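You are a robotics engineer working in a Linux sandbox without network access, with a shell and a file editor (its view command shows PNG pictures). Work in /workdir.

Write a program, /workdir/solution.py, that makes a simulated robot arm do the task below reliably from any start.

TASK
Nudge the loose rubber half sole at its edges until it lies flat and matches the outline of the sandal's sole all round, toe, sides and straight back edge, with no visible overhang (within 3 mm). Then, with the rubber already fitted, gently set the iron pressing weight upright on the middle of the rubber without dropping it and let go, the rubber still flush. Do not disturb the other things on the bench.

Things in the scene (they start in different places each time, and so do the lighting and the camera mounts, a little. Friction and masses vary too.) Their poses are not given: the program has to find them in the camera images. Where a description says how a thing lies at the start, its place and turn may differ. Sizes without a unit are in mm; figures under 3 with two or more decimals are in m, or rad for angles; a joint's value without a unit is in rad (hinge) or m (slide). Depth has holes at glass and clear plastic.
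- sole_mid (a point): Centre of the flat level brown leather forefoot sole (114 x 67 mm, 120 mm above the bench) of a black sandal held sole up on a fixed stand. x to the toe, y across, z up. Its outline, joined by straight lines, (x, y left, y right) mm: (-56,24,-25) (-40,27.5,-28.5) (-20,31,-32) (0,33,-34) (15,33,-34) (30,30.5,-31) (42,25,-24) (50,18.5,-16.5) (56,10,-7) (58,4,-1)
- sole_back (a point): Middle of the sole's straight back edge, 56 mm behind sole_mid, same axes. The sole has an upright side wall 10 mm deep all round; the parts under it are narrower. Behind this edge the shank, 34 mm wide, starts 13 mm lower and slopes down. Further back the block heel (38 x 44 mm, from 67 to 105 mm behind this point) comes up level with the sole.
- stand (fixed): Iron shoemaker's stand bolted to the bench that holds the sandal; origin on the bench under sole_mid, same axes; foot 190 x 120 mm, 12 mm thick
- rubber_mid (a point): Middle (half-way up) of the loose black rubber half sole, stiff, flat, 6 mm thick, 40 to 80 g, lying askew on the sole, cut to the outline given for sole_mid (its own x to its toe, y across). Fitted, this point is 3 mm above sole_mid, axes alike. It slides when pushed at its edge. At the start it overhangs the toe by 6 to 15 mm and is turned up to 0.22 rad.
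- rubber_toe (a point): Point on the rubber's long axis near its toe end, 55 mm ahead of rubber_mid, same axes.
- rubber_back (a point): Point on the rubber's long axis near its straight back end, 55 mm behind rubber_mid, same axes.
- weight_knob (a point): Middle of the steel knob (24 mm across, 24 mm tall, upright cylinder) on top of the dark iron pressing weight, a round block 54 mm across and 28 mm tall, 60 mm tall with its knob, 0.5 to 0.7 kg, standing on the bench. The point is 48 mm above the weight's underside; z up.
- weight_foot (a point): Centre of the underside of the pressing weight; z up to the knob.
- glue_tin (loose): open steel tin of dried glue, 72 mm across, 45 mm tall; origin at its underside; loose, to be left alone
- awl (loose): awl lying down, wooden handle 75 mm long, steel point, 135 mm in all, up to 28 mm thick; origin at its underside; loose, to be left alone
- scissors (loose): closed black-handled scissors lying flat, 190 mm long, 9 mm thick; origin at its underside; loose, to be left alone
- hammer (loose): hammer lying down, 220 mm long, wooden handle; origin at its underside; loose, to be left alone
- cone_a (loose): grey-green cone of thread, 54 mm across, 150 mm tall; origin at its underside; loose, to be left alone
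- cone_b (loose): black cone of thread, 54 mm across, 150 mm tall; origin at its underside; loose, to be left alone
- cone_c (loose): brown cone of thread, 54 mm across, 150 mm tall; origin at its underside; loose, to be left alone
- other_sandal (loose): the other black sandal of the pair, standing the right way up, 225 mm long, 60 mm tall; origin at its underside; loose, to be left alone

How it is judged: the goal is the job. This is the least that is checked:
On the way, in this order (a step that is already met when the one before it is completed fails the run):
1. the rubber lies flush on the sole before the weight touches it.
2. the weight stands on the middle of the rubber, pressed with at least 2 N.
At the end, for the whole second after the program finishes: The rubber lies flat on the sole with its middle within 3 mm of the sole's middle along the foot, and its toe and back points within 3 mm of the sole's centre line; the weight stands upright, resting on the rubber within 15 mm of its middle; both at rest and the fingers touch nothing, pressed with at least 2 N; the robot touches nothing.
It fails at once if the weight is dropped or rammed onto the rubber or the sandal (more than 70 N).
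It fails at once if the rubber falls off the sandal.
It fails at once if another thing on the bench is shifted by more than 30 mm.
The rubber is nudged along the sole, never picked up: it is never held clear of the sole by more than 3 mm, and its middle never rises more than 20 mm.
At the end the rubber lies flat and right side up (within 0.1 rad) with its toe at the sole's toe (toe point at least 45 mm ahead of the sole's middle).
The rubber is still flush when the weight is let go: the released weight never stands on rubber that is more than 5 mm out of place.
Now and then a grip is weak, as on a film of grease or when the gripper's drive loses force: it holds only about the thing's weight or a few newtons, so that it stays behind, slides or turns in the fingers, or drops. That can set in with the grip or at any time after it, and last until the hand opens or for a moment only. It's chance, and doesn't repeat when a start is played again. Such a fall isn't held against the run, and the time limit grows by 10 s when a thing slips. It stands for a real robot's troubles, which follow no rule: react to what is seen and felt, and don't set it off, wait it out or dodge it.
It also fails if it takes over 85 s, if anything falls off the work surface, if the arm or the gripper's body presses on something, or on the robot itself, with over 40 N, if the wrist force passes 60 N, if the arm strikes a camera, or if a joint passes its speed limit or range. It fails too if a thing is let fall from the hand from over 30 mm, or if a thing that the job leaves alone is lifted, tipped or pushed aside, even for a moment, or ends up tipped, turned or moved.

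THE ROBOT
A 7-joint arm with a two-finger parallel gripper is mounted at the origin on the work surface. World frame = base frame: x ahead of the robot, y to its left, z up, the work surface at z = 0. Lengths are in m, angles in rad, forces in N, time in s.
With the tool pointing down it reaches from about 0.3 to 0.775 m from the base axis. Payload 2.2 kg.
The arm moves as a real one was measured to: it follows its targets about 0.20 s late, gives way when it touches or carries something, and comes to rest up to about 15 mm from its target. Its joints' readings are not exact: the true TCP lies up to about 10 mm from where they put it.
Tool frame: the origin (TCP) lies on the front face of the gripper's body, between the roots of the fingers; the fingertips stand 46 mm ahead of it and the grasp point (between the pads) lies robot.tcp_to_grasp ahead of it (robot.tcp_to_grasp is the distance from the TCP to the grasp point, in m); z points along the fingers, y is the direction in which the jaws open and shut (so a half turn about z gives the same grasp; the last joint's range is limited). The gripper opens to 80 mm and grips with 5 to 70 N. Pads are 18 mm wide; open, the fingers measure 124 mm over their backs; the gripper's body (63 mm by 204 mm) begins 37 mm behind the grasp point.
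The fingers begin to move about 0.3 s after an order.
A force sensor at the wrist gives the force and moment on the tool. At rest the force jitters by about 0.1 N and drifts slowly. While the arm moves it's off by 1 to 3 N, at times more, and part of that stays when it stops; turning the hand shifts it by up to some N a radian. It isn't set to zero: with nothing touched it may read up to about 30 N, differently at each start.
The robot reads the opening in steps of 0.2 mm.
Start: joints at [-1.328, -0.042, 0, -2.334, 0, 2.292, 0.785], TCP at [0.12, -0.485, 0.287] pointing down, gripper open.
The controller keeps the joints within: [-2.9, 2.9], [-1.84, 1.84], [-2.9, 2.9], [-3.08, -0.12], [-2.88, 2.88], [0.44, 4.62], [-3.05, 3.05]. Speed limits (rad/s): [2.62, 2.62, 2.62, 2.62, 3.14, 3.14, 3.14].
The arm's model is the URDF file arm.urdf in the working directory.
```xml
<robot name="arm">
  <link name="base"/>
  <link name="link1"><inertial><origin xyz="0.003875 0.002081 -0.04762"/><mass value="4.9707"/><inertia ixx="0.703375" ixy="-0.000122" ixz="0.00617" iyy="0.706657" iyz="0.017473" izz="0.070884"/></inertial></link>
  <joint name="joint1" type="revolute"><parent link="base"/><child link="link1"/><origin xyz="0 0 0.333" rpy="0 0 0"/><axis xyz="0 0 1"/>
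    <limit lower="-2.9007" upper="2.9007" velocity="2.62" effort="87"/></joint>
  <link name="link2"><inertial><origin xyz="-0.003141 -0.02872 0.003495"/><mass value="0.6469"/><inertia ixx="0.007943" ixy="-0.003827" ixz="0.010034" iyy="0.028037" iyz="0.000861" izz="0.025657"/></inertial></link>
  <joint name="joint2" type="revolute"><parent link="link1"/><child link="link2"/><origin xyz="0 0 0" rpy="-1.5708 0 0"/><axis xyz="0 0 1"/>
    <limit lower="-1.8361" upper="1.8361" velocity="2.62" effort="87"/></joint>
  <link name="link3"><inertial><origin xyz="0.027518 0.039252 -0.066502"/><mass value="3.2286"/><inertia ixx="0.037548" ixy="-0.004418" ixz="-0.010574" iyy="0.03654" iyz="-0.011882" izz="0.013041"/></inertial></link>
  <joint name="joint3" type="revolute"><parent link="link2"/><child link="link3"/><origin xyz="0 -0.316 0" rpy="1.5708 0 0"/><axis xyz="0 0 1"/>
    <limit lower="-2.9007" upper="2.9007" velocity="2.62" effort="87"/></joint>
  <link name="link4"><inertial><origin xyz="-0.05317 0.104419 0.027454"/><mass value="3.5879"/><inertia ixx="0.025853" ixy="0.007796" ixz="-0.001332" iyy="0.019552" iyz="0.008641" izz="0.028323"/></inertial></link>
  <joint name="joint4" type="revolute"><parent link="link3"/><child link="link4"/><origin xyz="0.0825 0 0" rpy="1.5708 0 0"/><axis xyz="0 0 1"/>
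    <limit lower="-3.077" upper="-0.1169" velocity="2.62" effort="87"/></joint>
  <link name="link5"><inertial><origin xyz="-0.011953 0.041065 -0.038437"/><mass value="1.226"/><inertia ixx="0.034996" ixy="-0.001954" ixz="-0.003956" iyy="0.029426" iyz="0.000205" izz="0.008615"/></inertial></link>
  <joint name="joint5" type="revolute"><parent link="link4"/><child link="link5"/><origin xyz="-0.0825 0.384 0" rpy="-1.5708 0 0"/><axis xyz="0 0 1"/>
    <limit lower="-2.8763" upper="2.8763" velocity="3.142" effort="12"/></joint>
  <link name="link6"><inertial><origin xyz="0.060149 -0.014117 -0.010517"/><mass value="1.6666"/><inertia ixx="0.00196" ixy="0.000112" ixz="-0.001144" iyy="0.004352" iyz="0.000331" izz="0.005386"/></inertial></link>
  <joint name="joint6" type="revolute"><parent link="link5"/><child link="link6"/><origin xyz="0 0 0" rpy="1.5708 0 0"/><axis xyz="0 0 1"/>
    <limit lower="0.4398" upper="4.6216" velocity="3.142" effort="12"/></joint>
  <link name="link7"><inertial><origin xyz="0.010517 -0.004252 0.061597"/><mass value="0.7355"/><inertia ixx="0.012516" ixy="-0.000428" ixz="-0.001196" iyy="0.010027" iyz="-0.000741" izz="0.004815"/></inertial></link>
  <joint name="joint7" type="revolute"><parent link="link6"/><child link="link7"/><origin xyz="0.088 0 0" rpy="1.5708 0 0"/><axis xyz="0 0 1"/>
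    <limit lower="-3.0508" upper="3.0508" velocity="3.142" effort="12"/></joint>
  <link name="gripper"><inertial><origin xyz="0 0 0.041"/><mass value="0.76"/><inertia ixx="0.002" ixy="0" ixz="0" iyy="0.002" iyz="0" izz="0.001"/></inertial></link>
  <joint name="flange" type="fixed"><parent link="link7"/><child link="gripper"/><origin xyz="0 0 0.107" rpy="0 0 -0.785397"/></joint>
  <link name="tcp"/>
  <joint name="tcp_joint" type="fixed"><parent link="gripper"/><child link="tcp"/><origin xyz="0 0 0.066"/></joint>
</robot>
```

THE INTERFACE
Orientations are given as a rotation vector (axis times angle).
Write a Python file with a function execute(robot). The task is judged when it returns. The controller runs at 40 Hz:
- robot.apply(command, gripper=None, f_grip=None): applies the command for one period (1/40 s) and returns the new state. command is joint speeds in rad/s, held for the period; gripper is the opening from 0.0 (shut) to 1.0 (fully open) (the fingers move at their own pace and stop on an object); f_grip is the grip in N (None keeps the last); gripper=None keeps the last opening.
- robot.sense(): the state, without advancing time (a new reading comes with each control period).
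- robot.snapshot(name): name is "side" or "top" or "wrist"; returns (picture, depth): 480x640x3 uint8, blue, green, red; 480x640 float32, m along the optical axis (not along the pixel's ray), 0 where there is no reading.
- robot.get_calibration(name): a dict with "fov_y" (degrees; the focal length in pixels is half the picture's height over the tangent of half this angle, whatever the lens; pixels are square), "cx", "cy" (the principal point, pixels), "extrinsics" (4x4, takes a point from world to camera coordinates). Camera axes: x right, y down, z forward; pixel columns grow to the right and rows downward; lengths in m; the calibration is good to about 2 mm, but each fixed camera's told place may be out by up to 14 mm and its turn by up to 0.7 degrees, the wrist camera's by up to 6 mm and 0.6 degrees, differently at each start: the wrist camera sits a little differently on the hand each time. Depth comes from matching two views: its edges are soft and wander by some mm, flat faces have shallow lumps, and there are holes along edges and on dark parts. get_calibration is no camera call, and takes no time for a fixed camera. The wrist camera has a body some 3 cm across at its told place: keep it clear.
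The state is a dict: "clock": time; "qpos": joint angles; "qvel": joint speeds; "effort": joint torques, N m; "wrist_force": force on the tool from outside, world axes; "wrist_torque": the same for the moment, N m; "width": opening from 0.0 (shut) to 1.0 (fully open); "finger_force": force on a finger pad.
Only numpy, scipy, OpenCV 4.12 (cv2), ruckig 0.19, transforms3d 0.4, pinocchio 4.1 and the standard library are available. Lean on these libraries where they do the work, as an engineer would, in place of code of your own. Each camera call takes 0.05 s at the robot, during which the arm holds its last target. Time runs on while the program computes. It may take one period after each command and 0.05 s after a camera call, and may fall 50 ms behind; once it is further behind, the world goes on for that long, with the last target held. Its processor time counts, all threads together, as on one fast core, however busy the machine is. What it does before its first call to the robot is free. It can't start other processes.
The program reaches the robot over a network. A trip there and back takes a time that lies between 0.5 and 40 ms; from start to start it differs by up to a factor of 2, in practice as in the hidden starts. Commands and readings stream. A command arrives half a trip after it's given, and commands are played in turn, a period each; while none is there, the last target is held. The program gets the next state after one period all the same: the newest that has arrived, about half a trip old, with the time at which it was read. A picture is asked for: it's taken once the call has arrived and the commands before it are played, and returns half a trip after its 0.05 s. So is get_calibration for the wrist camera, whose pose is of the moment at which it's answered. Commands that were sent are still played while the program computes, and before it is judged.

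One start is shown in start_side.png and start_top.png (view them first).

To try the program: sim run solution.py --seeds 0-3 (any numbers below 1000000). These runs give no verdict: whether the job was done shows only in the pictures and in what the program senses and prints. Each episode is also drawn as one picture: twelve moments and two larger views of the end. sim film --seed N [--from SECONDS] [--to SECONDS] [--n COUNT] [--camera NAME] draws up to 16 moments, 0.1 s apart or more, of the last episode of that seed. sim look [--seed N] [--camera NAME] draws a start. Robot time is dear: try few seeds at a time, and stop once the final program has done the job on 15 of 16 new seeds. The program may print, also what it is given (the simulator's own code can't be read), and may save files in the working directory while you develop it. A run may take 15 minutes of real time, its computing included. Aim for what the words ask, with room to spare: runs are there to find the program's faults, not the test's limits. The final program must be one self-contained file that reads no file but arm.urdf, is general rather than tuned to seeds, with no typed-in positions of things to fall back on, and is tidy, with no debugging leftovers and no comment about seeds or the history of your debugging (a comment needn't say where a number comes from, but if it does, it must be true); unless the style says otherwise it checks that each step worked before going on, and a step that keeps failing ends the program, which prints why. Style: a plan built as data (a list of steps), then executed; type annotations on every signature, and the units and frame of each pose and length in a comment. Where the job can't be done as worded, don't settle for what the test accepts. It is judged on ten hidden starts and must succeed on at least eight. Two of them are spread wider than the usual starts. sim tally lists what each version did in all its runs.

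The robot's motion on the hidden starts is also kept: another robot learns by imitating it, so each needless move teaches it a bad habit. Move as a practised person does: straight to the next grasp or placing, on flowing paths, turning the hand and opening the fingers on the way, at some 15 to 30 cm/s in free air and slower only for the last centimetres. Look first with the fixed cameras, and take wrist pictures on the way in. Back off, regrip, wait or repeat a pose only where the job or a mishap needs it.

View /workdir/start_side.png

View /workdir/start_top.png

```bash
cd /workdir; ls -la; sim --help; nproc; python3 -V
```

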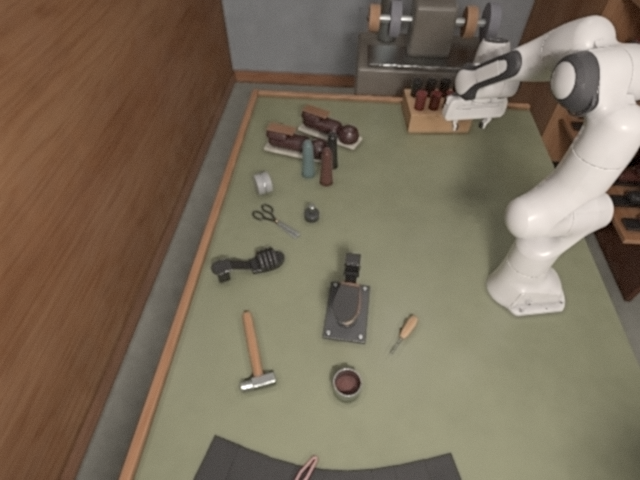

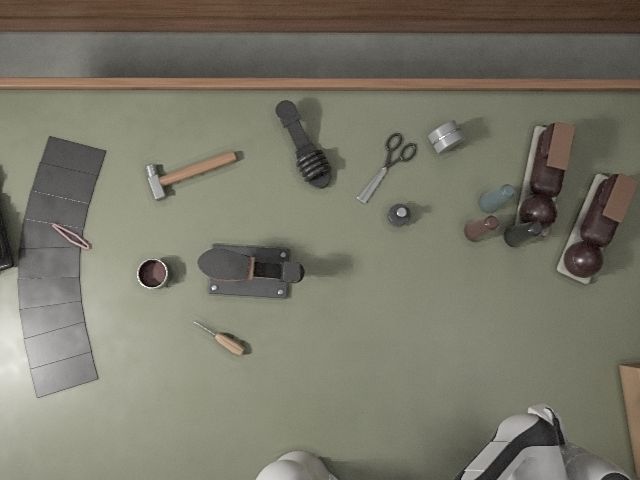

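```text
total 760
drwxr-xr-x  3 agent agent   4096 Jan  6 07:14 .
drwxr-xr-x 23 root  root    4096 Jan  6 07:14 ..
-rw-r--r--  1 agent agent   3567 Jan  1  1970 arm.urdf
drwxr-xr-x  2 agent agent   4096 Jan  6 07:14 pics
-rw-r--r--  1 agent agent 373352 Jan  1  1970 start_side.png
-rw-r--r--  1 agent agent 383057 Jan  1  1970 start_top.png
usage: sim [-h] {run,look,film,tally} ...

positional arguments:
  {run,look,film,tally}

options:
  -h, --help            show this help message and exit
4
Python 3.13.15
```

```bash
cd /workdir; for c in run look film tally; do sim $c --help; done; ls pics; cat arm.urdf | tail -8
mkdir -p dev; cat > probe.py <<'E'
import numpy as np, pickle, time
def execute(robot):
    d={}
    s=robot.sense(); print(s, robot.tcp_to_grasp, [a for a in dir(robot) if not a.startswith('_')])
    for n in ('top','side','wrist'):
        d[n]=(robot.snapshot(n),robot.get_calibration(n)); print(n,d[n][1])
    d['s']=s
    pickle.dump(d,open('/workdir/dev/probe_%d.pkl'%int(time.time()*1000%1e8),'wb'))
E
sim run probe.py --seeds 0-5; ls dev pics
```

```text
usage: sim run [-h] [--seeds SEEDS] [--film] program

positional arguments:
  program

options:
  -h, --help     show this help message and exit
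  --seeds SEEDS
  --film
usage: sim look [-h] [--seed SEED] [--camera CAMERA]

options:
  -h, --help       show this help message and exit
  --seed SEED
  --camera CAMERA
usage: sim film [-h] [--seed SEED] [--from START] [--to STOP] [--n N]
                [--camera CAMERA]

options:
  -h, --help       show this help message and exit
  --seed SEED
  --from START
  --to STOP
  --n N
  --camera CAMERA
usage: sim tally [-h] [program]

positional arguments:
  program

options:
  -h, --help  show this help message and exit
  <link name="link7"><inertial><origin xyz="0.010517 -0.004252 0.061597"/><mass value="0.7355"/><inertia ixx="0.012516" ixy="-0.000428" ixz="-0.001196" iyy="0.010027" iyz="-0.000741" izz="0.004815"/></inertial></link>
  <joint name="joint7" type="revolute"><parent link="link6"/><child link="link7"/><origin xyz="0.088 0 0" rpy="1.5708 0 0"/><axis xyz="0 0 1"/>
    <limit lower="-3.0508" upper="3.0508" velocity="3.142" effort="12"/></joint>
  <link name="gripper"><inertial><origin xyz="0 0 0.041"/><mass value="0.76"/><inertia ixx="0.002" ixy="0" ixz="0" iyy="0.002" iyz="0" izz="0.001"/></inertial></link>
  <joint name="flange" type="fixed"><parent link="link7"/><child link="gripper"/><origin xyz="0 0 0.107" rpy="0 0 -0.785397"/></joint>
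  <link name="tcp"/>
  <joint name="tcp_joint" type="fixed"><parent link="gripper"/><child link="tcp"/><origin xyz="0 0 0.066"/></joint>
</robot>seed 0: ran (1.45 s)
  peaks (forces smoothed over 0.04 s; joint_speed as a share of its limit): {'wrist_N': 0.05, 'joint_speed': 0.0}
  printed:
    {'clock': 0.0, 'qpos': array([-1.32810194e+00, -4.07390843e-02,  1.11394555e-04, -2.33365490e+00,
           -9.30876884e-08,  2.29231092e+00,  7.85403414e-01]), 'qvel': array([-1.31947848e-03, -5.96333103e-04, -1.20018757e-03,  1.43389222e-04,
            7.83233412e-04,  2.40646977e-03, -8.20822027e-05]), 'effort': array([-8.43440475e-03, -2.68496122e+01, -3.21767814e-02,  2.06980889e+01,
            4.67984221e-01,  2.26945638e+00, -7.08393599e-04]), 'wrist_force': array([ 2.95141322,  5.67188611, -9.50036235]), 'wrist_torque': array([ 0.18905434, -0.00873501,  0.05195006]), 'finger_force': 0.0, 'width': 0.9997267080745342} 0.0374 ['Unreachable', 'apply', 'get_calibration', 'sense', 'snapshot', 'tcp_to_grasp']
    top {'fov_y': 43.522876544756635, 'cx': 314.756118390973, 'cy': 236.55811318421698, 'extrinsics': array([[-1.30196099e-02, -9.99915019e-01,  6.66580696e-04,
            -5.03253360e-02],
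           [-9.92086384e-01,  1.28344128e-02, -1.24899499e-01,
             5.83724697e-01],
           [ 1.24880330e-01, -2.28744838e-03, -9.92169175e-01,
             1.38891480e+00],
           [ 0.00000000e+00,  0.00000000e+00,  0.00000000e+00,
             1.00000000e+00]])}
    side {'fov_y': 59.43922688448667, 'cx': 321.84514026118495, 'cy': 237.12434274517403, 'extrinsics': array([[-0.9962998 , -0.08373576,  0.01936576,  0.56098333],
           [-0.07685025,  0.76706665, -0.63694803,  0.14139572],
           [ 0.0384805 , -0.63607946, -0.77066346,  1.25826793],
           [ 0.        ,  0.        ,  0.        ,  1.        ]])}
    wrist {'fov_y': 50.46666186138804, 'cx': 318.35555460096043, 'cy': 237.65796006688853, 'extrinsics': array([[-9.70903007e-01, -2.39472929e-01,  2.59141615e-04,
             1.24796696e-02],
           [-2.25912236e-01,  9.16281349e-01,  3.30744842e-01,
             4.28009181e-01],
           [-7.94418829e-02,  3.21062619e-01, -9.43720182e-01,
             5.04196884e-01],
           [ 0.00000000e+00,  0.00000000e+00,  0.00000000e+00,
             1.00000000e+00]])}
seed 1: ran (1.45 s)
  peaks (forces smoothed over 0.04 s; joint_speed as a share of its limit): {'wrist_N': 0.05, 'joint_speed': 0.0}
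  printed:
    {'clock': 0.0, 'qpos': array([-1.32809980e+00, -4.07371194e-02,  1.08404498e-04, -2.33365703e+00,
            5.12577905e-07,  2.29231659e+00,  7.85399176e-01]), 'qvel': array([-0.00113192, -0.00012001,  0.00124682,  0.00125295,  0.00094423,
            0.00143292,  0.00028537]), 'effort': array([-7.38265355e-03, -2.68417862e+01, -2.84145246e-02,  2.07074049e+01,
            4.74955547e-01,  2.27246212e+00, -8.30928147e-04]), 'wrist_force': array([ 0.84443605, -5.4076951 , -2.44981095]), 'wrist_torque': array([ 0.01369742, -0.01374779,  0.02147299]), 'finger_force': 0.0, 'width': 0.9997267080745342} 0.0374 ['Unreachable', 'apply', 'get_calibration', 'sense', 'snapshot', 'tcp_to_grasp']
    top {'fov_y': 43.522876544756635, 'cx': 314.756118390973, 'cy': 236.55811318421698, 'extrinsics': array([[-0.01974644, -0.9997607 , -0.00941377, -0.01977959],
           [-0.99091216,  0.02082295, -0.13288906,  0.56979847],
           [ 0.13305328,  0.00670413, -0.99108621,  1.40265555],
           [ 0.        ,  0.        ,  0.        ,  1.        ]])}
    side {'fov_y': 59.43922688448667, 'cx': 321.84514026118495, 'cy': 237.12434274517403, 'extrinsics': array([[-0.9989981 , -0.04347616, -0.01061197,  0.5646271 ],
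           [-0.02678161,  0.77076485, -0.63655659,  0.11153031],
           [ 0.03585437, -0.63563462, -0.77115698,  1.28027314],
           [ 0.        ,  0.        ,  0.        ,  1.        ]])}
    wrist {'fov_y': 50.46666186138804, 'cx': 318.35555460096043, 'cy': 237.65796006688853, 'extrinsics': array([[-9.70903007e-01, -2.39472929e-01,  2.59141615e-04,
             1.24729887e-02],
           [-2.25912236e-01,  9.16281349e-01,  3.30744842e-01,
             4.28006353e-01],
           [-7.94418829e-02,  3.21062619e-01, -9.43720182e-01,
             5.04205161e-01],
           [ 0.00000000e+00,  0.00000000e+00,  0.00000000e+00,
             1.00000000e+00]])}
seed 2: ran (1.45 s)
  peaks (forces smoothed over 0.04 s; joint_speed as a share of its limit): {'wrist_N': 0.05, 'joint_speed': 0.0}
  printed:
    {'clock': 0.0, 'qpos': array([-1.32809691e+00, -4.07370460e-02,  1.09783459e-04, -2.33365510e+00,
           -1.82008864e-06,  2.29231831e+00,  7.85400605e-01]), 'qvel': array([ 0.00076263,  0.00039172,  0.00063065, -0.00079165,  0.0007859 ,
            0.00077848, -0.0001111 ]), 'effort': array([-8.57558929e-03, -2.68489696e+01, -4.01111419e-02,  2.06980035e+01,
            4.70128245e-01,  2.26998752e+00, -9.17348000e-03]), 'wrist_force': array([-0.22067606, -2.06024042, -8.15309272]), 'wrist_torque': array([ 0.03452721, -0.1221631 ,  0.02884976]), 'finger_force': 0.0, 'width': 0.9997267080745342} 0.0374 ['Unreachable', 'apply', 'get_calibration', 'sense', 'snapshot', 'tcp_to_grasp']
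    top {'fov_y': 43.522876544756635, 'cx': 314.756118390973, 'cy': 236.55811318421698, 'extrinsics': array([[ 0.01322181, -0.99969967,  0.02063359, -0.06367825],
           [-0.99099842, -0.01585042, -0.13293192,  0.58876723],
           [ 0.13321904, -0.01869026, -0.99091037,  1.41319935],
           [ 0.        ,  0.        ,  0.        ,  1.        ]])}
    side {'fov_y': 59.43922688448667, 'cx': 321.84514026118495, 'cy': 237.12434274517403, 'extrinsics': array([[-0.99576488, -0.09187007, -0.00349302,  0.59116363],
           [-0.06879657,  0.76980185, -0.63456453,  0.13981021],
           [ 0.06098642, -0.63163676, -0.77286199,  1.28957925],
           [ 0.        ,  0.        ,  0.        ,  1.        ]])}
    wrist {'fov_y': 50.46666186138804, 'cx': 318.35555460096043, 'cy': 237.65796006688853, 'extrinsics': array([[-9.70903007e-01, -2.39472929e-01,  2.59141615e-04,
             1.24600880e-02],
           [-2.25912236e-01,  9.16281349e-01,  3.30744842e-01,
             4.27995599e-01],
           [-7.94418829e-02,  3.21062619e-01, -9.43720182e-01,
             5.04215218e-01],
           [ 0.00000000e+00,  0.00000000e+00,  0.00000000e+00,
             1.00000000e+00]])}
seed 3: ran (1.45 s)
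  peaks (forces smoothed over 0.04 s; joint_speed as a share of its limit): {'wrist_N': 0.05, 'joint_speed': 0.0}
  printed:
    {'clock': 0.0, 'qpos': array([-1.32809899e+00, -4.07374318e-02,  1.07642002e-04, -2.33365534e+00,
            3.39823132e-06,  2.29231546e+00,  7.85401281e-01]), 'qvel': array([ 9.31403201e-05,  6.44856244e-04, -3.91083803e-04, -4.93028688e-04,
            1.64514101e-04, -3.21030262e-04, -2.78354668e-04]), 'effort': array([-6.30131153e-04, -2.68456276e+01, -3.60252590e-02,  2.06908563e+01,
            4.69924783e-01,  2.27452994e+00,  8.02397323e-04]), 'wrist_force': array([ 2.67732001, -0.00511288,  0.26106817]), 'wrist_torque': array([-0.0040667 , -0.03740955,  0.01728108]), 'finger_force': 0.0, 'width': 0.9997267080745342} 0.0374 ['Unreachable', 'apply', 'get_calibration', 'sense', 'snapshot', 'tcp_to_grasp']
    top {'fov_y': 43.522876544756635, 'cx': 314.756118390973, 'cy': 236.55811318421698, 'extrinsics': array([[ 2.36155714e-02, -9.99720489e-01, -1.11761431e-03,
            -5.21871323e-02],
           [-9.94316300e-01, -2.33717944e-02, -1.03869410e-01,
             5.58429088e-01],
           [ 1.03814256e-01,  3.56419759e-03, -9.94590316e-01,
             1.42894116e+00],
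           [ 0.00000000e+00,  0.00000000e+00,  0.00000000e+00,
             1.00000000e+00]])}
    side {'fov_y': 59.43922688448667, 'cx': 321.84514026118495, 'cy': 237.12434274517403, 'extrinsics': array([[-0.99713199, -0.07554809,  0.00450425,  0.55274415],
           [-0.05936712,  0.74387705, -0.66567445,  0.15784668],
           [ 0.04693983, -0.66403269, -0.74622868,  1.27411779],
           [ 0.        ,  0.        ,  0.        ,  1.        ]])}
    wrist {'fov_y': 50.46666186138804, 'cx': 318.35555460096043, 'cy': 237.65796006688853, 'extrinsics': array([[-9.70903007e-01, -2.39472929e-01,  2.59141615e-04,
             1.24737618e-02],
           [-2.25912236e-01,  9.16281349e-01,  3.30744842e-01,
             4.28003226e-01],
           [-7.94418829e-02,  3.21062619e-01, -9.43720182e-01,
             5.04200550e-01],
           [ 0.00000000e+00,  0.00000000e+00,  0.00000000e+00,
             1.00000000e+00]])}
seed 4: ran (1.45 s)
  peaks (forces smoothed over 0.04 s; joint_speed as a share of its limit): {'wrist_N': 0.05, 'joint_speed': 0.0}
  printed:
    {'clock': 0.0, 'qpos': array([-1.32809929e+00, -4.07370291e-02,  1.09178018e-04, -2.33365362e+00,
            9.59824179e-07,  2.29231532e+00,  7.85396629e-01]), 'qvel': array([-0.00040773, -0.00063471, -0.0007268 ,  0.00044588,  0.00065642,
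            0.00020244, -0.00028168]), 'effort': array([-5.76708331e-03, -2.68553032e+01, -3.88851436e-02,  2.06994387e+01,
            4.66364625e-01,  2.28029033e+00, -1.10693343e-02]), 'wrist_force': array([-6.66965668, -0.56297846, -2.01451546]), 'wrist_torque': array([-0.02615632,  0.17941495,  0.06814082]), 'finger_force': 0.0, 'width': 0.9997267080745342} 0.0374 ['Unreachable', 'apply', 'get_calibration', 'sense', 'snapshot', 'tcp_to_grasp']
    top {'fov_y': 43.522876544756635, 'cx': 314.756118390973, 'cy': 236.55811318421698, 'extrinsics': array([[ 0.00666428, -0.99989557, -0.01282352, -0.03904248],
           [-0.99088061, -0.00487727, -0.1346545 ,  0.5739073 ],
           [ 0.1345779 ,  0.01360396, -0.99080963,  1.40168214],
           [ 0.        ,  0.        ,  0.        ,  1.        ]])}
    side {'fov_y': 59.43922688448667, 'cx': 321.84514026118495, 'cy': 237.12434274517403, 'extrinsics': array([[-0.99961561, -0.02632914,  0.00868398,  0.54585402],
           [-0.0259661 ,  0.77934285, -0.62605949,  0.12642084],
           [ 0.00971581, -0.62604433, -0.77972694,  1.28844851],
           [ 0.        ,  0.        ,  0.        ,  1.        ]])}
    wrist {'fov_y': 50.46666186138804, 'cx': 318.35555460096043, 'cy': 237.65796006688853, 'extrinsics': array([[-9.70903007e-01, -2.39472929e-01,  2.59141615e-04,
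             1.24744715e-02],
           [-2.25912236e-01,  9.16281349e-01,  3.30744842e-01,
             4.28009752e-01],
           [-7.94418829e-02,  3.21062619e-01, -9.43720182e-01,
             5.04206254e-01],
           [ 0.00000000e+00,  0.00000000e+00,  0.00000000e+00,
             1.00000000e+00]])}
seed 5: ran (1.45 s)
  peaks (forces smoothed over 0.04 s; joint_speed as a share of its limit): {'wrist_N': 0.05, 'joint_speed': 0.0}
  printed:
    {'clock': 0.0, 'qpos': array([-1.32809883e+00, -4.07393025e-02,  1.08620521e-04, -2.33365861e+00,
            1.36711913e-06,  2.29231262e+00,  7.85395979e-01]), 'qvel': array([-0.00066598, -0.00120207,  0.00025205,  0.0001234 ,  0.00072986,
           -0.00115827, -0.00102531]), 'effort': array([-2.50286671e-03, -2.68572040e+01, -3.17124651e-02,  2.06872541e+01,
            4.64952400e-01,  2.26804394e+00,  2.48529002e-03]), 'wrist_force': array([ 1.29760885, -6.67116151, -1.3045262 ]), 'wrist_torque': array([-0.44614109, -0.04109675, -0.22147043]), 'finger_force': 0.0, 'width': 0.9997267080745342} 0.0374 ['Unreachable', 'apply', 'get_calibration', 'sense', 'snapshot', 'tcp_to_grasp']
    top {'fov_y': 43.522876544756635, 'cx': 314.756118390973, 'cy': 236.55811318421698, 'extrinsics': array([[-0.02151694, -0.99967154,  0.01392231, -0.04363773],
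           [-0.99218544,  0.01963978, -0.12321664,  0.56862703],
           [ 0.12290273, -0.01646476, -0.99228213,  1.39570207],
           [ 0.        ,  0.        ,  0.        ,  1.        ]])}
    side {'fov_y': 59.43922688448667, 'cx': 321.84514026118495, 'cy': 237.12434274517403, 'extrinsics': array([[-0.99810766, -0.05831699, -0.01949943,  0.56340579],
           [-0.03220615,  0.76592236, -0.64212593,  0.13272298],
           [ 0.0523819 , -0.6402828 , -0.76635114,  1.27611466],
           [ 0.        ,  0.        ,  0.        ,  1.        ]])}
    wrist {'fov_y': 50.46666186138804, 'cx': 318.35555460096043, 'cy': 237.65796006688853, 'extrinsics': array([[-9.70903007e-01, -2.39472929e-01,  2.59141615e-04,
             1.24642423e-02],
           [-2.25912236e-01,  9.16281349e-01,  3.30744842e-01,
             4.27996686e-01],
           [-7.94418829e-02,  3.21062619e-01, -9.43720182e-01,
             5.04209512e-01],
           [ 0.00000000e+00,  0.00000000e+00,  0.00000000e+00,
             1.00000000e+00]])}
6 run
dev:
probe_19676784.pkl
probe_19676869.pkl
probe_19677020.pkl
probe_19677422.pkl
probe_19682997.pkl
probe_19683014.pkl

pics:
```

```bash
cd /workdir; cat > dev/v.py <<'E'
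import pickle,glob,cv2,numpy as np
def cloud(d,c):
    f=240/np.tan(np.radians(c['fov_y'])/2); v,u=np.mgrid[:480,:640]
    P=np.stack([(u-c['cx'])/f*d,(v-c['cy'])/f*d,d],-1); T=np.linalg.inv(c['extrinsics'])
    return P@T[:3,:3].T+T[:3,3]
rows=[];rows2=[]
for f in sorted(glob.glob('dev/probe_*.pkl')):
    d=pickle.load(open(f,'rb')); (im,dp),c=d['top']
    z=cloud(dp,c)[...,2]; h=cv2.applyColorMap(np.clip(z/0.16*255,0,255).astype('u1'),cv2.COLORMAP_TURBO); h[dp==0]=255
    rows.append(np.hstack([im[80:400],h[80:400]]))
cv2.imwrite('dev/a.png',np.vstack(rows[:3]));cv2.imwrite('dev/b.png',np.vstack(rows[3:]))
(im,dp),c=d['wrist'];cv2.imwrite('dev/c.png',im)
import pinocchio as pin
m=pin.buildModelFromUrdf('arm.urdf');da=m.createData();pin.framesForwardKinematics(m,da,d['s']['qpos'])
T=da.oMf[m.getFrameId('tcp')].homogeneous
np.set_printoptions(precision=4,suppress=True)
print(T);print(np.linalg.inv(T)@np.linalg.inv(c['extrinsics']))
E
python3 dev/v.py
```

View /workdir/dev/a.png

View /workdir/dev/b.png

View /workdir/dev/c.png

```text
[[ 0.2404 -0.9707 -0.0001  0.1203]
 [-0.9707 -0.2404  0.0006 -0.4855]
 [-0.0006 -0.     -1.      0.2871]
 [ 0.      0.      0.      1.    ]]
[[-0.001  -0.9439 -0.3302  0.0705]
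 [ 1.     -0.001  -0.0001 -0.012 ]
 [-0.0003 -0.3302  0.9439 -0.0472]
 [ 0.      0.      0.      1.    ]]
```

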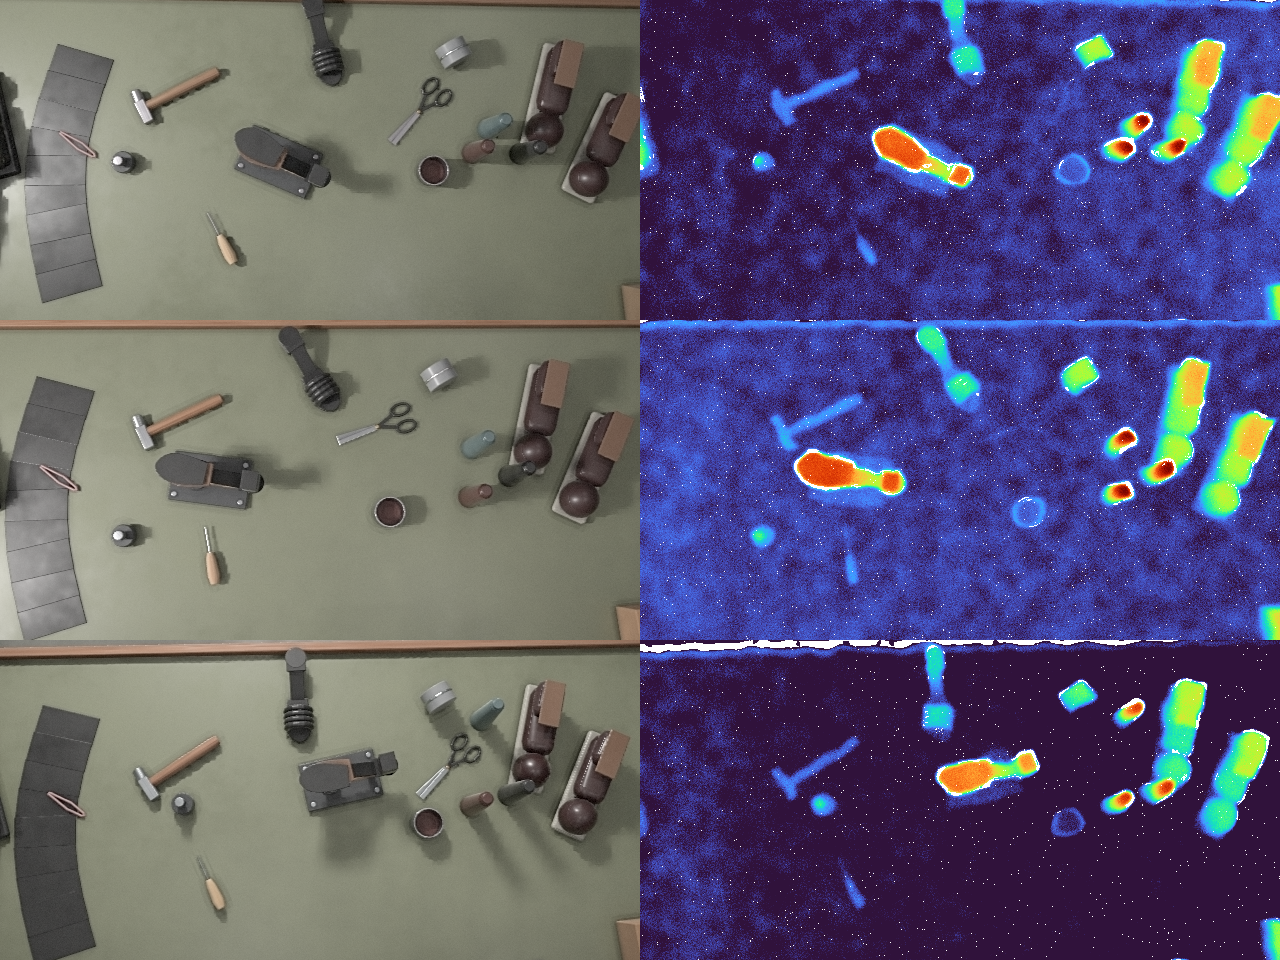

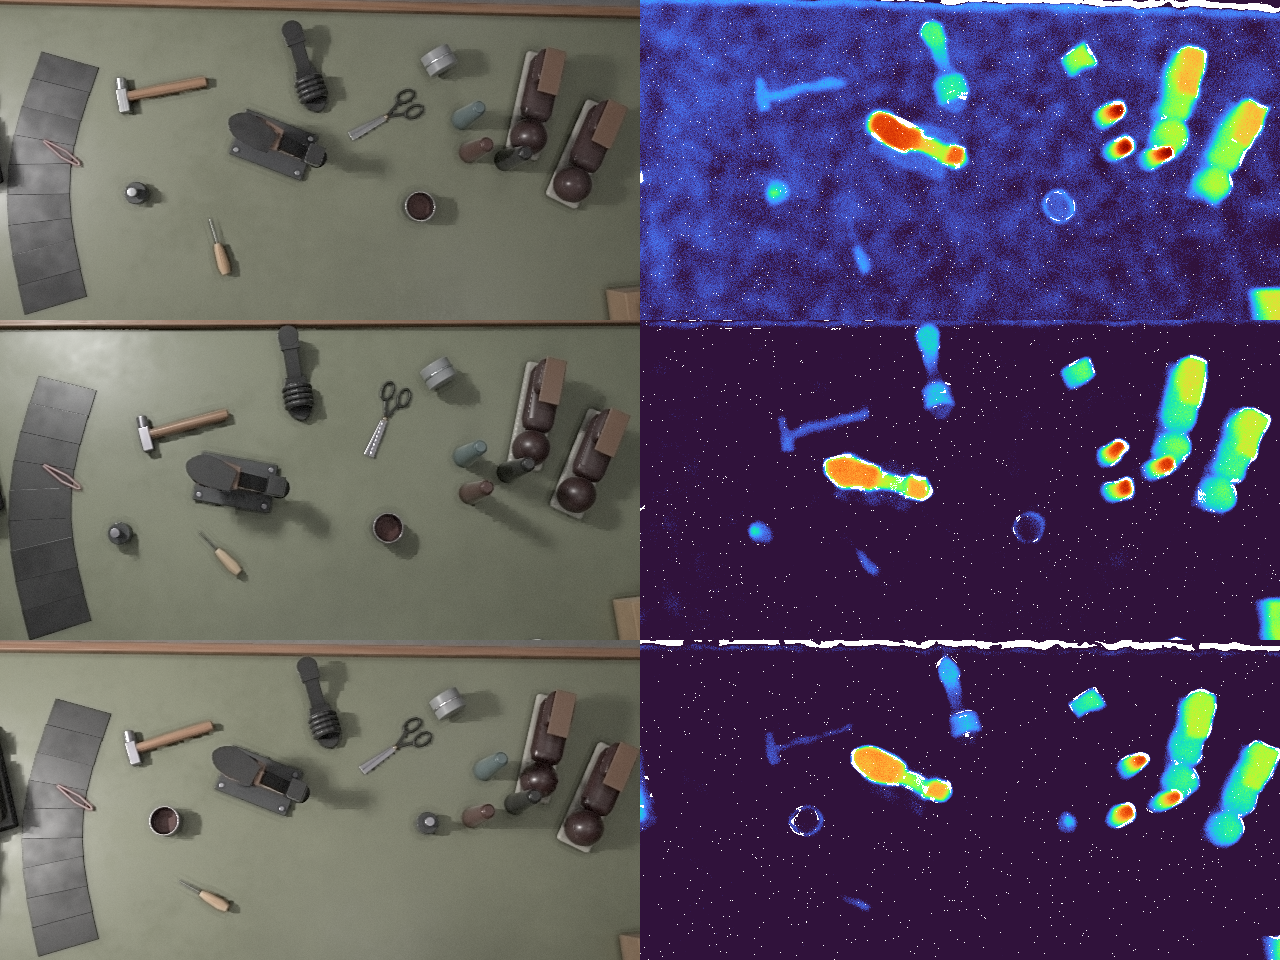

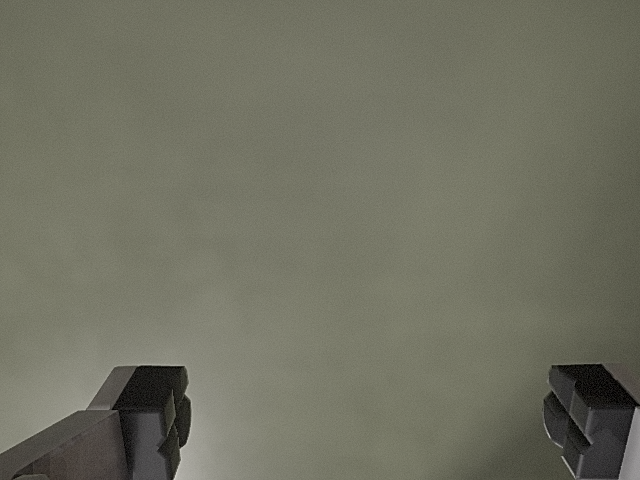

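```bash
cd /workdir; cat > dev/base.py <<'E'
import numpy as np, cv2, pinocchio as pin, pickle, time
DT=0.025
M=pin.buildModelFromUrdf('arm.urdf');D=M.createData();F=M.getFrameId('tcp')
def fk(q):
    pin.framesForwardKinematics(M,D,q);return D.oMf[F].homogeneous.copy()
def Rdown(y): return np.array([[np.cos(y),np.sin(y),0],[np.sin(y),-np.cos(y),0],[0,0,-1.]])
def ik(p,yaw,q,n=30,q7max=2.95):
    q=q.copy()
    for i in range(n):
        T=fk(q);e=np.r_[p-T[:3,3],pin.log3(Rdown(yaw)@T[:3,:3].T)]
        J=pin.computeFrameJacobian(M,D,q,F,pin.LOCAL_WORLD_ALIGNED)
        Ji=J.T@np.linalg.inv(J@J.T+1e-6*np.eye(6)); z=np.zeros(7); z[2]=-0.1*q[2]
        q+=np.clip(Ji@e+(np.eye(7)-Ji@J)@z,-.2,.2)
    return q
def cloud(d,c):
    f=240/np.tan(np.radians(c['fov_y'])/2); v,u=np.mgrid[:480,:640]
    P=np.stack([(u-c['cx'])/f*d,(v-c['cy'])/f*d,d],-1); T=np.linalg.inv(c['extrinsics'])
    return P@T[:3,:3].T+T[:3,3]
def find(im,dp,c):
    P=cloud(dp,c); ok=(dp>0)&(P[...,0]>.2)&(P[...,0]<.8)&(abs(P[...,1])<.55)
    S=P[ok][::13]; A=np.c_[S[:,:2],np.ones(len(S))]; k=np.ones(len(S),bool)
    for t in(.03,.015,.008,.006):
        w=np.linalg.lstsq(A[k],S[k,2],rcond=None)[0];k=abs(A@w-S[:,2])<t
    H=P[...,2]-P[...,:2]@w[:2]-w[2]
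    m=(ok&(H>.07)).astype('u1');m=cv2.morphologyEx(m,cv2.MORPH_CLOSE,np.ones((3,3)))
    n,l,st,_=cv2.connectedComponentsWithStats(m)
    best=max(range(1,n),key=lambda i:((l==i)&(abs(H-.124)<.012)).sum()*(P[(l==i)&ok][:,1].mean()>-.3))
    Q=P[(l==best)&ok&(H>.105)][:,:2];mu=Q.mean(0);a=np.linalg.svd(Q-mu,full_matrices=False)[2][0]
    if (((Q-mu)@a)**3).mean()>0:a=-a
    s=(Q-mu)@a;mid=Q[s>s.max()-.115].mean(0)
    m=(ok&(H>.018)).astype('u1');n,l,st,_=cv2.connectedComponentsWithStats(m);cs=[]
    for i in range(1,n):
        k=(l==i)&ok
        if 150<k.sum()<700 and .033<H[k].max()<.07 and st[i,4]/st[i,2]/st[i,3]>.6: cs.append((im[k].mean(),P[k].mean(0)))
    return mid,np.arctan2(a[1],a[0]),min(cs,key=lambda c:c[0])[1][:2]
E
cat > dev/t.py <<'E'
import sys,glob;sys.path.insert(0,'dev')
from base import *
np.set_printoptions(precision=3,suppress=True)
for f in sorted(glob.glob('dev/probe_*.pkl')):
    d=pickle.load(open(f,'rb')); (im,dp),c=d['top'];print(find(im,dp,c))
for p in([.5,.25,.17],[.6,.2,.17],[.42,.2,.17]):
  for q3 in(-1.2,-.8,-.4,0,.4,.8,1.2):
    q=np.array([0,0,q3,-2.2,0,2.3,2.5]);q[0]=.4-q3
    for i in range(60):
        T=fk(q);e=np.r_[p-T[:3,3],pin.log3(Rdown(-2.1)@T[:3,:3].T)]
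        J=pin.computeFrameJacobian(M,D,q,F,pin.LOCAL_WORLD_ALIGNED);J[:,2]=0;q+=.5*np.linalg.pinv(J)@e
    print(p,q)
E
python3 dev/t.py
```

```text
(array([0.568, 0.09 ]), np.float64(1.1541175323357658), array([ 0.783, -0.064]))
(array([0.589, 0.233]), np.float64(1.3855561714719187), array([0.449, 0.393]))
(array([ 0.605, -0.057]), np.float64(1.7824084438507162), array([0.558, 0.288]))
(array([0.631, 0.085]), np.float64(1.199708843469386), array([0.499, 0.368]))
(array([0.572, 0.177]), np.float64(1.3094133537078954), array([0.447, 0.409]))
(array([0.638, 0.141]), np.float64(1.1664395056808805), array([ 0.516, -0.306]))
[0.5, 0.25, 0.17] [ 1.608  0.81  -1.2   -2.117  0.98   2.192  2.721]
[0.5, 0.25, 0.17] [ 1.264  0.469 -0.8   -2.166  0.524  2.436  2.992]
[0.5, 0.25, 0.17] [ 0.868  0.354 -0.4   -2.185  0.228  2.501  3.191]
[0.5, 0.25, 0.17] [ 0.464  0.326 -0.    -2.19  -0.     2.516  3.349]
[0.5, 0.25, 0.17] [ 0.06   0.354  0.4   -2.185 -0.228  2.501  3.507]
[0.5, 0.25, 0.17] [-0.336  0.469  0.8   -2.166 -0.524  2.436  3.706]
[0.5, 0.25, 0.17] [-0.681  0.81   1.2   -2.117 -0.98   2.192  3.977]
[0.6, 0.2, 0.17] [ 1.317  1.023 -1.2   -1.82   1.077  2.013  2.601]
[0.6, 0.2, 0.17] [ 1.046  0.687 -0.8   -1.865  0.639  2.274  2.811]
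[0.6, 0.2, 0.17] [ 0.696  0.541 -0.4   -1.891  0.293  2.375  3.019]
[0.6, 0.2, 0.17] [ 0.322  0.501  0.    -1.899 -0.     2.4    3.207]
[0.6, 0.2, 0.17] [-0.052  0.541  0.4   -1.891 -0.293  2.375  3.395]
[0.6, 0.2, 0.17] [-0.403  0.687  0.8   -1.865 -0.639  2.274  3.603]
[0.6, 0.2, 0.17] [-0.674  1.023  1.2   -1.82  -1.077  2.013  3.813]
[0.42, 0.2, 0.17] [ 1.708  0.354 -1.2   -2.486  0.6    2.533  2.903]
[0.42, 0.2, 0.17] [ 1.274  0.166 -0.8   -2.513  0.239  2.617  3.159]
[0.42, 0.2, 0.17] [ 0.857  0.123 -0.4   -2.517  0.098  2.629  3.26 ]
[0.42, 0.2, 0.17] [ 0.444  0.113  0.    -2.518 -0.     2.631  3.33 ]
[0.42, 0.2, 0.17] [ 0.032  0.123  0.4   -2.517 -0.098  2.629  3.4  ]
[0.42, 0.2, 0.17] [-0.385  0.166  0.8   -2.513 -0.239  2.617  3.501]
[0.42, 0.2, 0.17] [-0.819  0.354  1.2   -2.486 -0.601  2.533  3.756]
```

```bash
cd /workdir; sed -i 's/if 150<k.sum()<700 and/if 150<k.sum()<700 and P[k][:,0].mean()<.7 and/' dev/base.py; cat dev/base.py > probe.py; cat >> probe.py <<'E'
def execute(robot):
    log=[];shots=[]
    s=robot.sense(); qt=s['qpos'].copy()
    (im,dp),c=robot.snapshot('top'),robot.get_calibration('top')
    mid,yaw,w=find(im,dp,c); top=((im,dp),c)
    def step(v,g=None):
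        nonlocal qt,s
        s=robot.apply(v,gripper=g);qt=qt+v*DT;log.append((qt.copy(),s))
    def move(p,y,T,g=None,wait=.6):
        q0=qt.copy();q1=ik(np.array(p),y,qt);n=int(T/DT)
        for i in range(1,n+1):
            u=i/n;step((q0+(q1-q0)*(10*u**3-15*u**4+6*u**5)-qt)/DT,g)
        for i in range(int(wait/DT)):step(np.zeros(7))
    def shot():
        a=robot.snapshot('wrist');c=robot.get_calibration('wrist');shots.append((a,c,robot.sense(),len(log)))
    ax=np.array([np.cos(yaw),np.sin(yaw)])
    shot()
    move([*(mid-.03*ax),.32],yaw,3);shot()
    move([*(mid-.015*ax),.25],yaw,1);shot()
    move([*(mid-.015*ax),.205],yaw,1);shot()
    move([*(mid-.075*ax),.205],yaw,1);shot()
    move([*(mid+.02*ax),.205],yaw,1,g=.35);shot()
    move([*(mid+.025*ax),.205],yaw,1,g=0);shot()
    move([*(mid+.03*ax),.205],yaw,1,g=1);shot()
    move([*(mid+.015*ax),.25],yaw-np.pi+.5,3);shot()
    move([*w,.25],0,2.5);shot()
    move([*w,.16],0,1);shot()
    pickle.dump(dict(log=log,shots=shots,top=top,mid=mid,yaw=yaw,w=w),open('/workdir/dev/p2_%d.pkl'%int(mid[0]*1000),'wb'))
E
sim run probe.py --seeds 1-3
cat > dev/t.py <<'E'
import sys,glob;sys.path.insert(0,'dev')
from base import *
np.set_printoptions(precision=4,suppress=True,linewidth=200)
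for j,f in enumerate(sorted(glob.glob('dev/p2_*.pkl'))):
    d=pickle.load(open(f,'rb'));print(f)
    ims=[s[0][0] for s in d['shots']]
    cv2.imwrite('dev/s%d.png'%j,np.vstack([np.hstack([ims[i] for i in r]) for r in((1,2,3),(4,5,8),(6,9,10))]))
    for a,c,s,n in d['shots'][1:]:
        qt=d['log'][n-1][0];T=fk(s['qpos']);print((s['qpos']-qt),(T[:3,3]-fk(qt)[:3,3])*1e3,(np.linalg.inv(T)@np.linalg.inv(c['extrinsics']))[:3,3],s['wrist_force'].round(1))
E
python3 dev/t.py; python3 -c "import matplotlib"
```

View /workdir/dev/s0.png

```text
seed 1: ran (23.41 s, 0.25 s of it while the program computed)
  peaks (forces smoothed over 0.04 s; joint_speed as a share of its limit): {'wrist_N': 1.03, 'joint_speed': 0.46}
seed 2: ran (23.3 s, 0.13 s of it while the program computed)
  peaks (forces smoothed over 0.04 s; joint_speed as a share of its limit): {'wrist_N': 0.92, 'joint_speed': 0.46}
seed 3: ran (23.32 s, 0.16 s of it while the program computed)
  peaks (forces smoothed over 0.04 s; joint_speed as a share of its limit): {'wrist_N': 0.95, 'joint_speed': 0.47}
seed 1 drawn, picture: /workdir/pics/film_9_1.png
seed 2 drawn, picture: /workdir/pics/film_9_2.png
seed 3 drawn, picture: /workdir/pics/film_9_3.png
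3 run
dev/p2_567.pkl
[-0.0015 -0.0101 -0.0011 -0.023   0.0191  0.0265  0.0074] [-2.7767  0.116  -2.5004] [ 0.0705 -0.012  -0.0472] [ 1.5 -0.9  0. ]
[-0.0146  0.0092  0.0119  0.0125  0.0123 -0.0175 -0.0105] [ 1.0046 -0.5383 -1.3476] [ 0.0705 -0.012  -0.0472] [ 1.6 -0.6  0.1]
[-0.0151  0.0067  0.0126  0.0135  0.0046 -0.02   -0.0051] [ 1.3227 -0.8537 -0.0927] [ 0.0705 -0.012  -0.0472] [ 1.6 -0.5  0.3]
[ 0.0029  0.0304 -0.0019  0.0332 -0.0016 -0.0201  0.017 ] [ 6.4865  0.7256 -5.1734] [ 0.0705 -0.012  -0.0472] [ 1.8 -0.6 -0.2]
[ 0.0002 -0.0085 -0.0019 -0.0209  0.006   0.0255 -0.0203] [-2.7686 -1.1983 -1.2702] [ 0.0705 -0.012  -0.0472] [ 1.6 -0.7  0.1]
[-0.0116 -0.0098  0.0069 -0.022   0.0018  0.0254 -0.0205] [-2.651  -3.1451 -0.972 ] [ 0.0705 -0.012  -0.0472] [ 1.4 -0.6 -0.1]
[-0.0135 -0.0098  0.0092 -0.0221  0.0008  0.0254 -0.0198] [-2.6829 -2.9661 -0.9745] [ 0.0705 -0.012  -0.0472] [ 1.3 -0.6 -0.1]
[-0.0159 -0.0173  0.0167 -0.0203 -0.0264  0.019  -0.0096] [-3.4767 -4.5241 -2.6215] [ 0.0705 -0.012  -0.0472] [ 2.6 -0.1 -0.1]
[ 0.0154 -0.0135 -0.0182 -0.0297  0.0217  0.0223  0.0071] [-3.5775 -2.3817 -1.7945] [ 0.0705 -0.012  -0.0472] [1.9 0.1 0.2]
[ 0.0144  0.0054 -0.0193  0.0048  0.0263 -0.0175 -0.012 ] [-1.1502 -1.904  -2.9274] [ 0.0705 -0.012  -0.0472] [2.  0.1 0.3]
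dev/p2_605.pkl
[-0.0001 -0.0118 -0.003  -0.0256  0.0247  0.0264  0.0064] [-2.8618  1.7084 -2.3509] [ 0.0705 -0.012  -0.0472] [-1.7 -1.7 -2.5]
[-0.0134  0.0118  0.0138  0.0173 -0.015  -0.02    0.0097] [ 1.61   -1.3312 -1.3094] [ 0.0705 -0.012  -0.0472] [-1.4 -1.7 -2. ]
[-0.015   0.0074  0.0152  0.0143 -0.0276 -0.0205  0.0185] [ 0.9077 -1.666  -0.2907] [ 0.0705 -0.012  -0.0472] [-1.5 -1.8 -2.2]
[ 0.0005 -0.0108  0.0008 -0.021  -0.0275  0.0149  0.0278] [-4.0719 -0.0447 -0.7169] [ 0.0705 -0.012  -0.0472] [-1.8 -1.7 -2.5]
[ 0.0011  0.0301 -0.0001  0.0362 -0.0157 -0.0218 -0.0095] [ 6.4895 -0.7498 -5.2318] [ 0.0705 -0.012  -0.0472] [-1.5 -2.  -2.3]
[-0.0095  0.0309  0.0056  0.0367 -0.0187 -0.0217 -0.0114] [ 6.4627 -3.8284 -5.428 ] [ 0.0705 -0.012  -0.0472] [-1.5 -2.2 -2.4]
[-0.0107  0.0309  0.0071  0.0366 -0.0195 -0.0216 -0.0109] [ 6.505  -3.6129 -5.4316] [ 0.0705 -0.012  -0.0472] [-1.7 -2.1 -2.2]
[-0.0143 -0.0157  0.017  -0.0203 -0.0276  0.0219 -0.0089] [-3.9104 -3.3395 -2.5913] [ 0.0705 -0.012  -0.0472] [ 1.3 -4.4 -2.5]
[ 0.0168  0.0149 -0.0189  0.002   0.022   0.002   0.007 ] [-0.2716  0.4027 -7.6083] [ 0.0705 -0.012  -0.0472] [ 1.8 -2.8 -2.8]
[ 0.0157  0.0086 -0.0186  0.0103  0.0265 -0.0194 -0.0146] [-0.2455 -0.6728 -2.6739] [ 0.0705 -0.012  -0.0472] [ 1.8 -2.9 -2.4]
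dev/p2_631.pkl
[-0.     -0.0121 -0.0033 -0.0259  0.0224  0.027   0.0071] [-3.0609  0.6899 -2.2248] [ 0.0705 -0.012  -0.0472] [-1.1 -1.2 -7.8]
[-0.0135  0.0097  0.0136  0.0134 -0.0183 -0.0172  0.0126] [ 1.0946 -1.6204 -1.584 ] [ 0.0705 -0.012  -0.0472] [-1.3 -1.  -8.1]
[-0.015   0.0075  0.0151  0.0145 -0.0303 -0.0198  0.0224] [ 1.3762 -1.9491 -0.2217] [ 0.0705 -0.012  -0.0472] [-1.3 -1.1 -8. ]
[ 0.0003  0.0303  0.0003  0.0364 -0.0296 -0.0212  0.0285] [ 6.6969 -1.2294 -5.2103] [ 0.0705 -0.012  -0.0472] [-1.1 -1.1 -8.1]
[ 0.0004 -0.0108 -0.0009 -0.0242 -0.0178  0.026  -0.0093] [-2.8413 -1.8972 -1.0421] [ 0.0705 -0.012  -0.0472] [-1.3 -1.2 -8.3]
[-0.0098 -0.0116  0.0056 -0.0251 -0.0219  0.0261 -0.0103] [-2.5522 -4.6872 -0.8749] [ 0.0705 -0.012  -0.0472] [-1.2 -1.2 -8.1]
[-0.0111 -0.0117  0.0074 -0.0252 -0.023   0.0261 -0.0098] [-2.5549 -4.5465 -0.8756] [ 0.0705 -0.012  -0.0472] [-1.4 -1.4 -8.1]
[-0.0142 -0.0178  0.0186 -0.0228 -0.0267  0.0197 -0.0107] [-3.7015 -4.5083 -2.3726] [ 0.0705 -0.012  -0.0472] [-0.5 -2.3 -8.3]
[ 0.0155  0.0306 -0.0188  0.0362  0.0218 -0.0265  0.0073] [ 4.4238  3.5281 -5.2314] [ 0.0705 -0.012  -0.0472] [-0.3 -1.3 -8.2]
[ 0.0161  0.0078 -0.0183  0.0097  0.024  -0.02   -0.0035] [-0.4148 -0.7379 -2.5651] [ 0.0705 -0.012  -0.0472] [-0.4 -1.3 -8. ]
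Traceback (most recent call last):
  File "<string>", line 1, in <module>
    import matplotlib
ModuleNotFoundError: No module named 'matplotlib'
```

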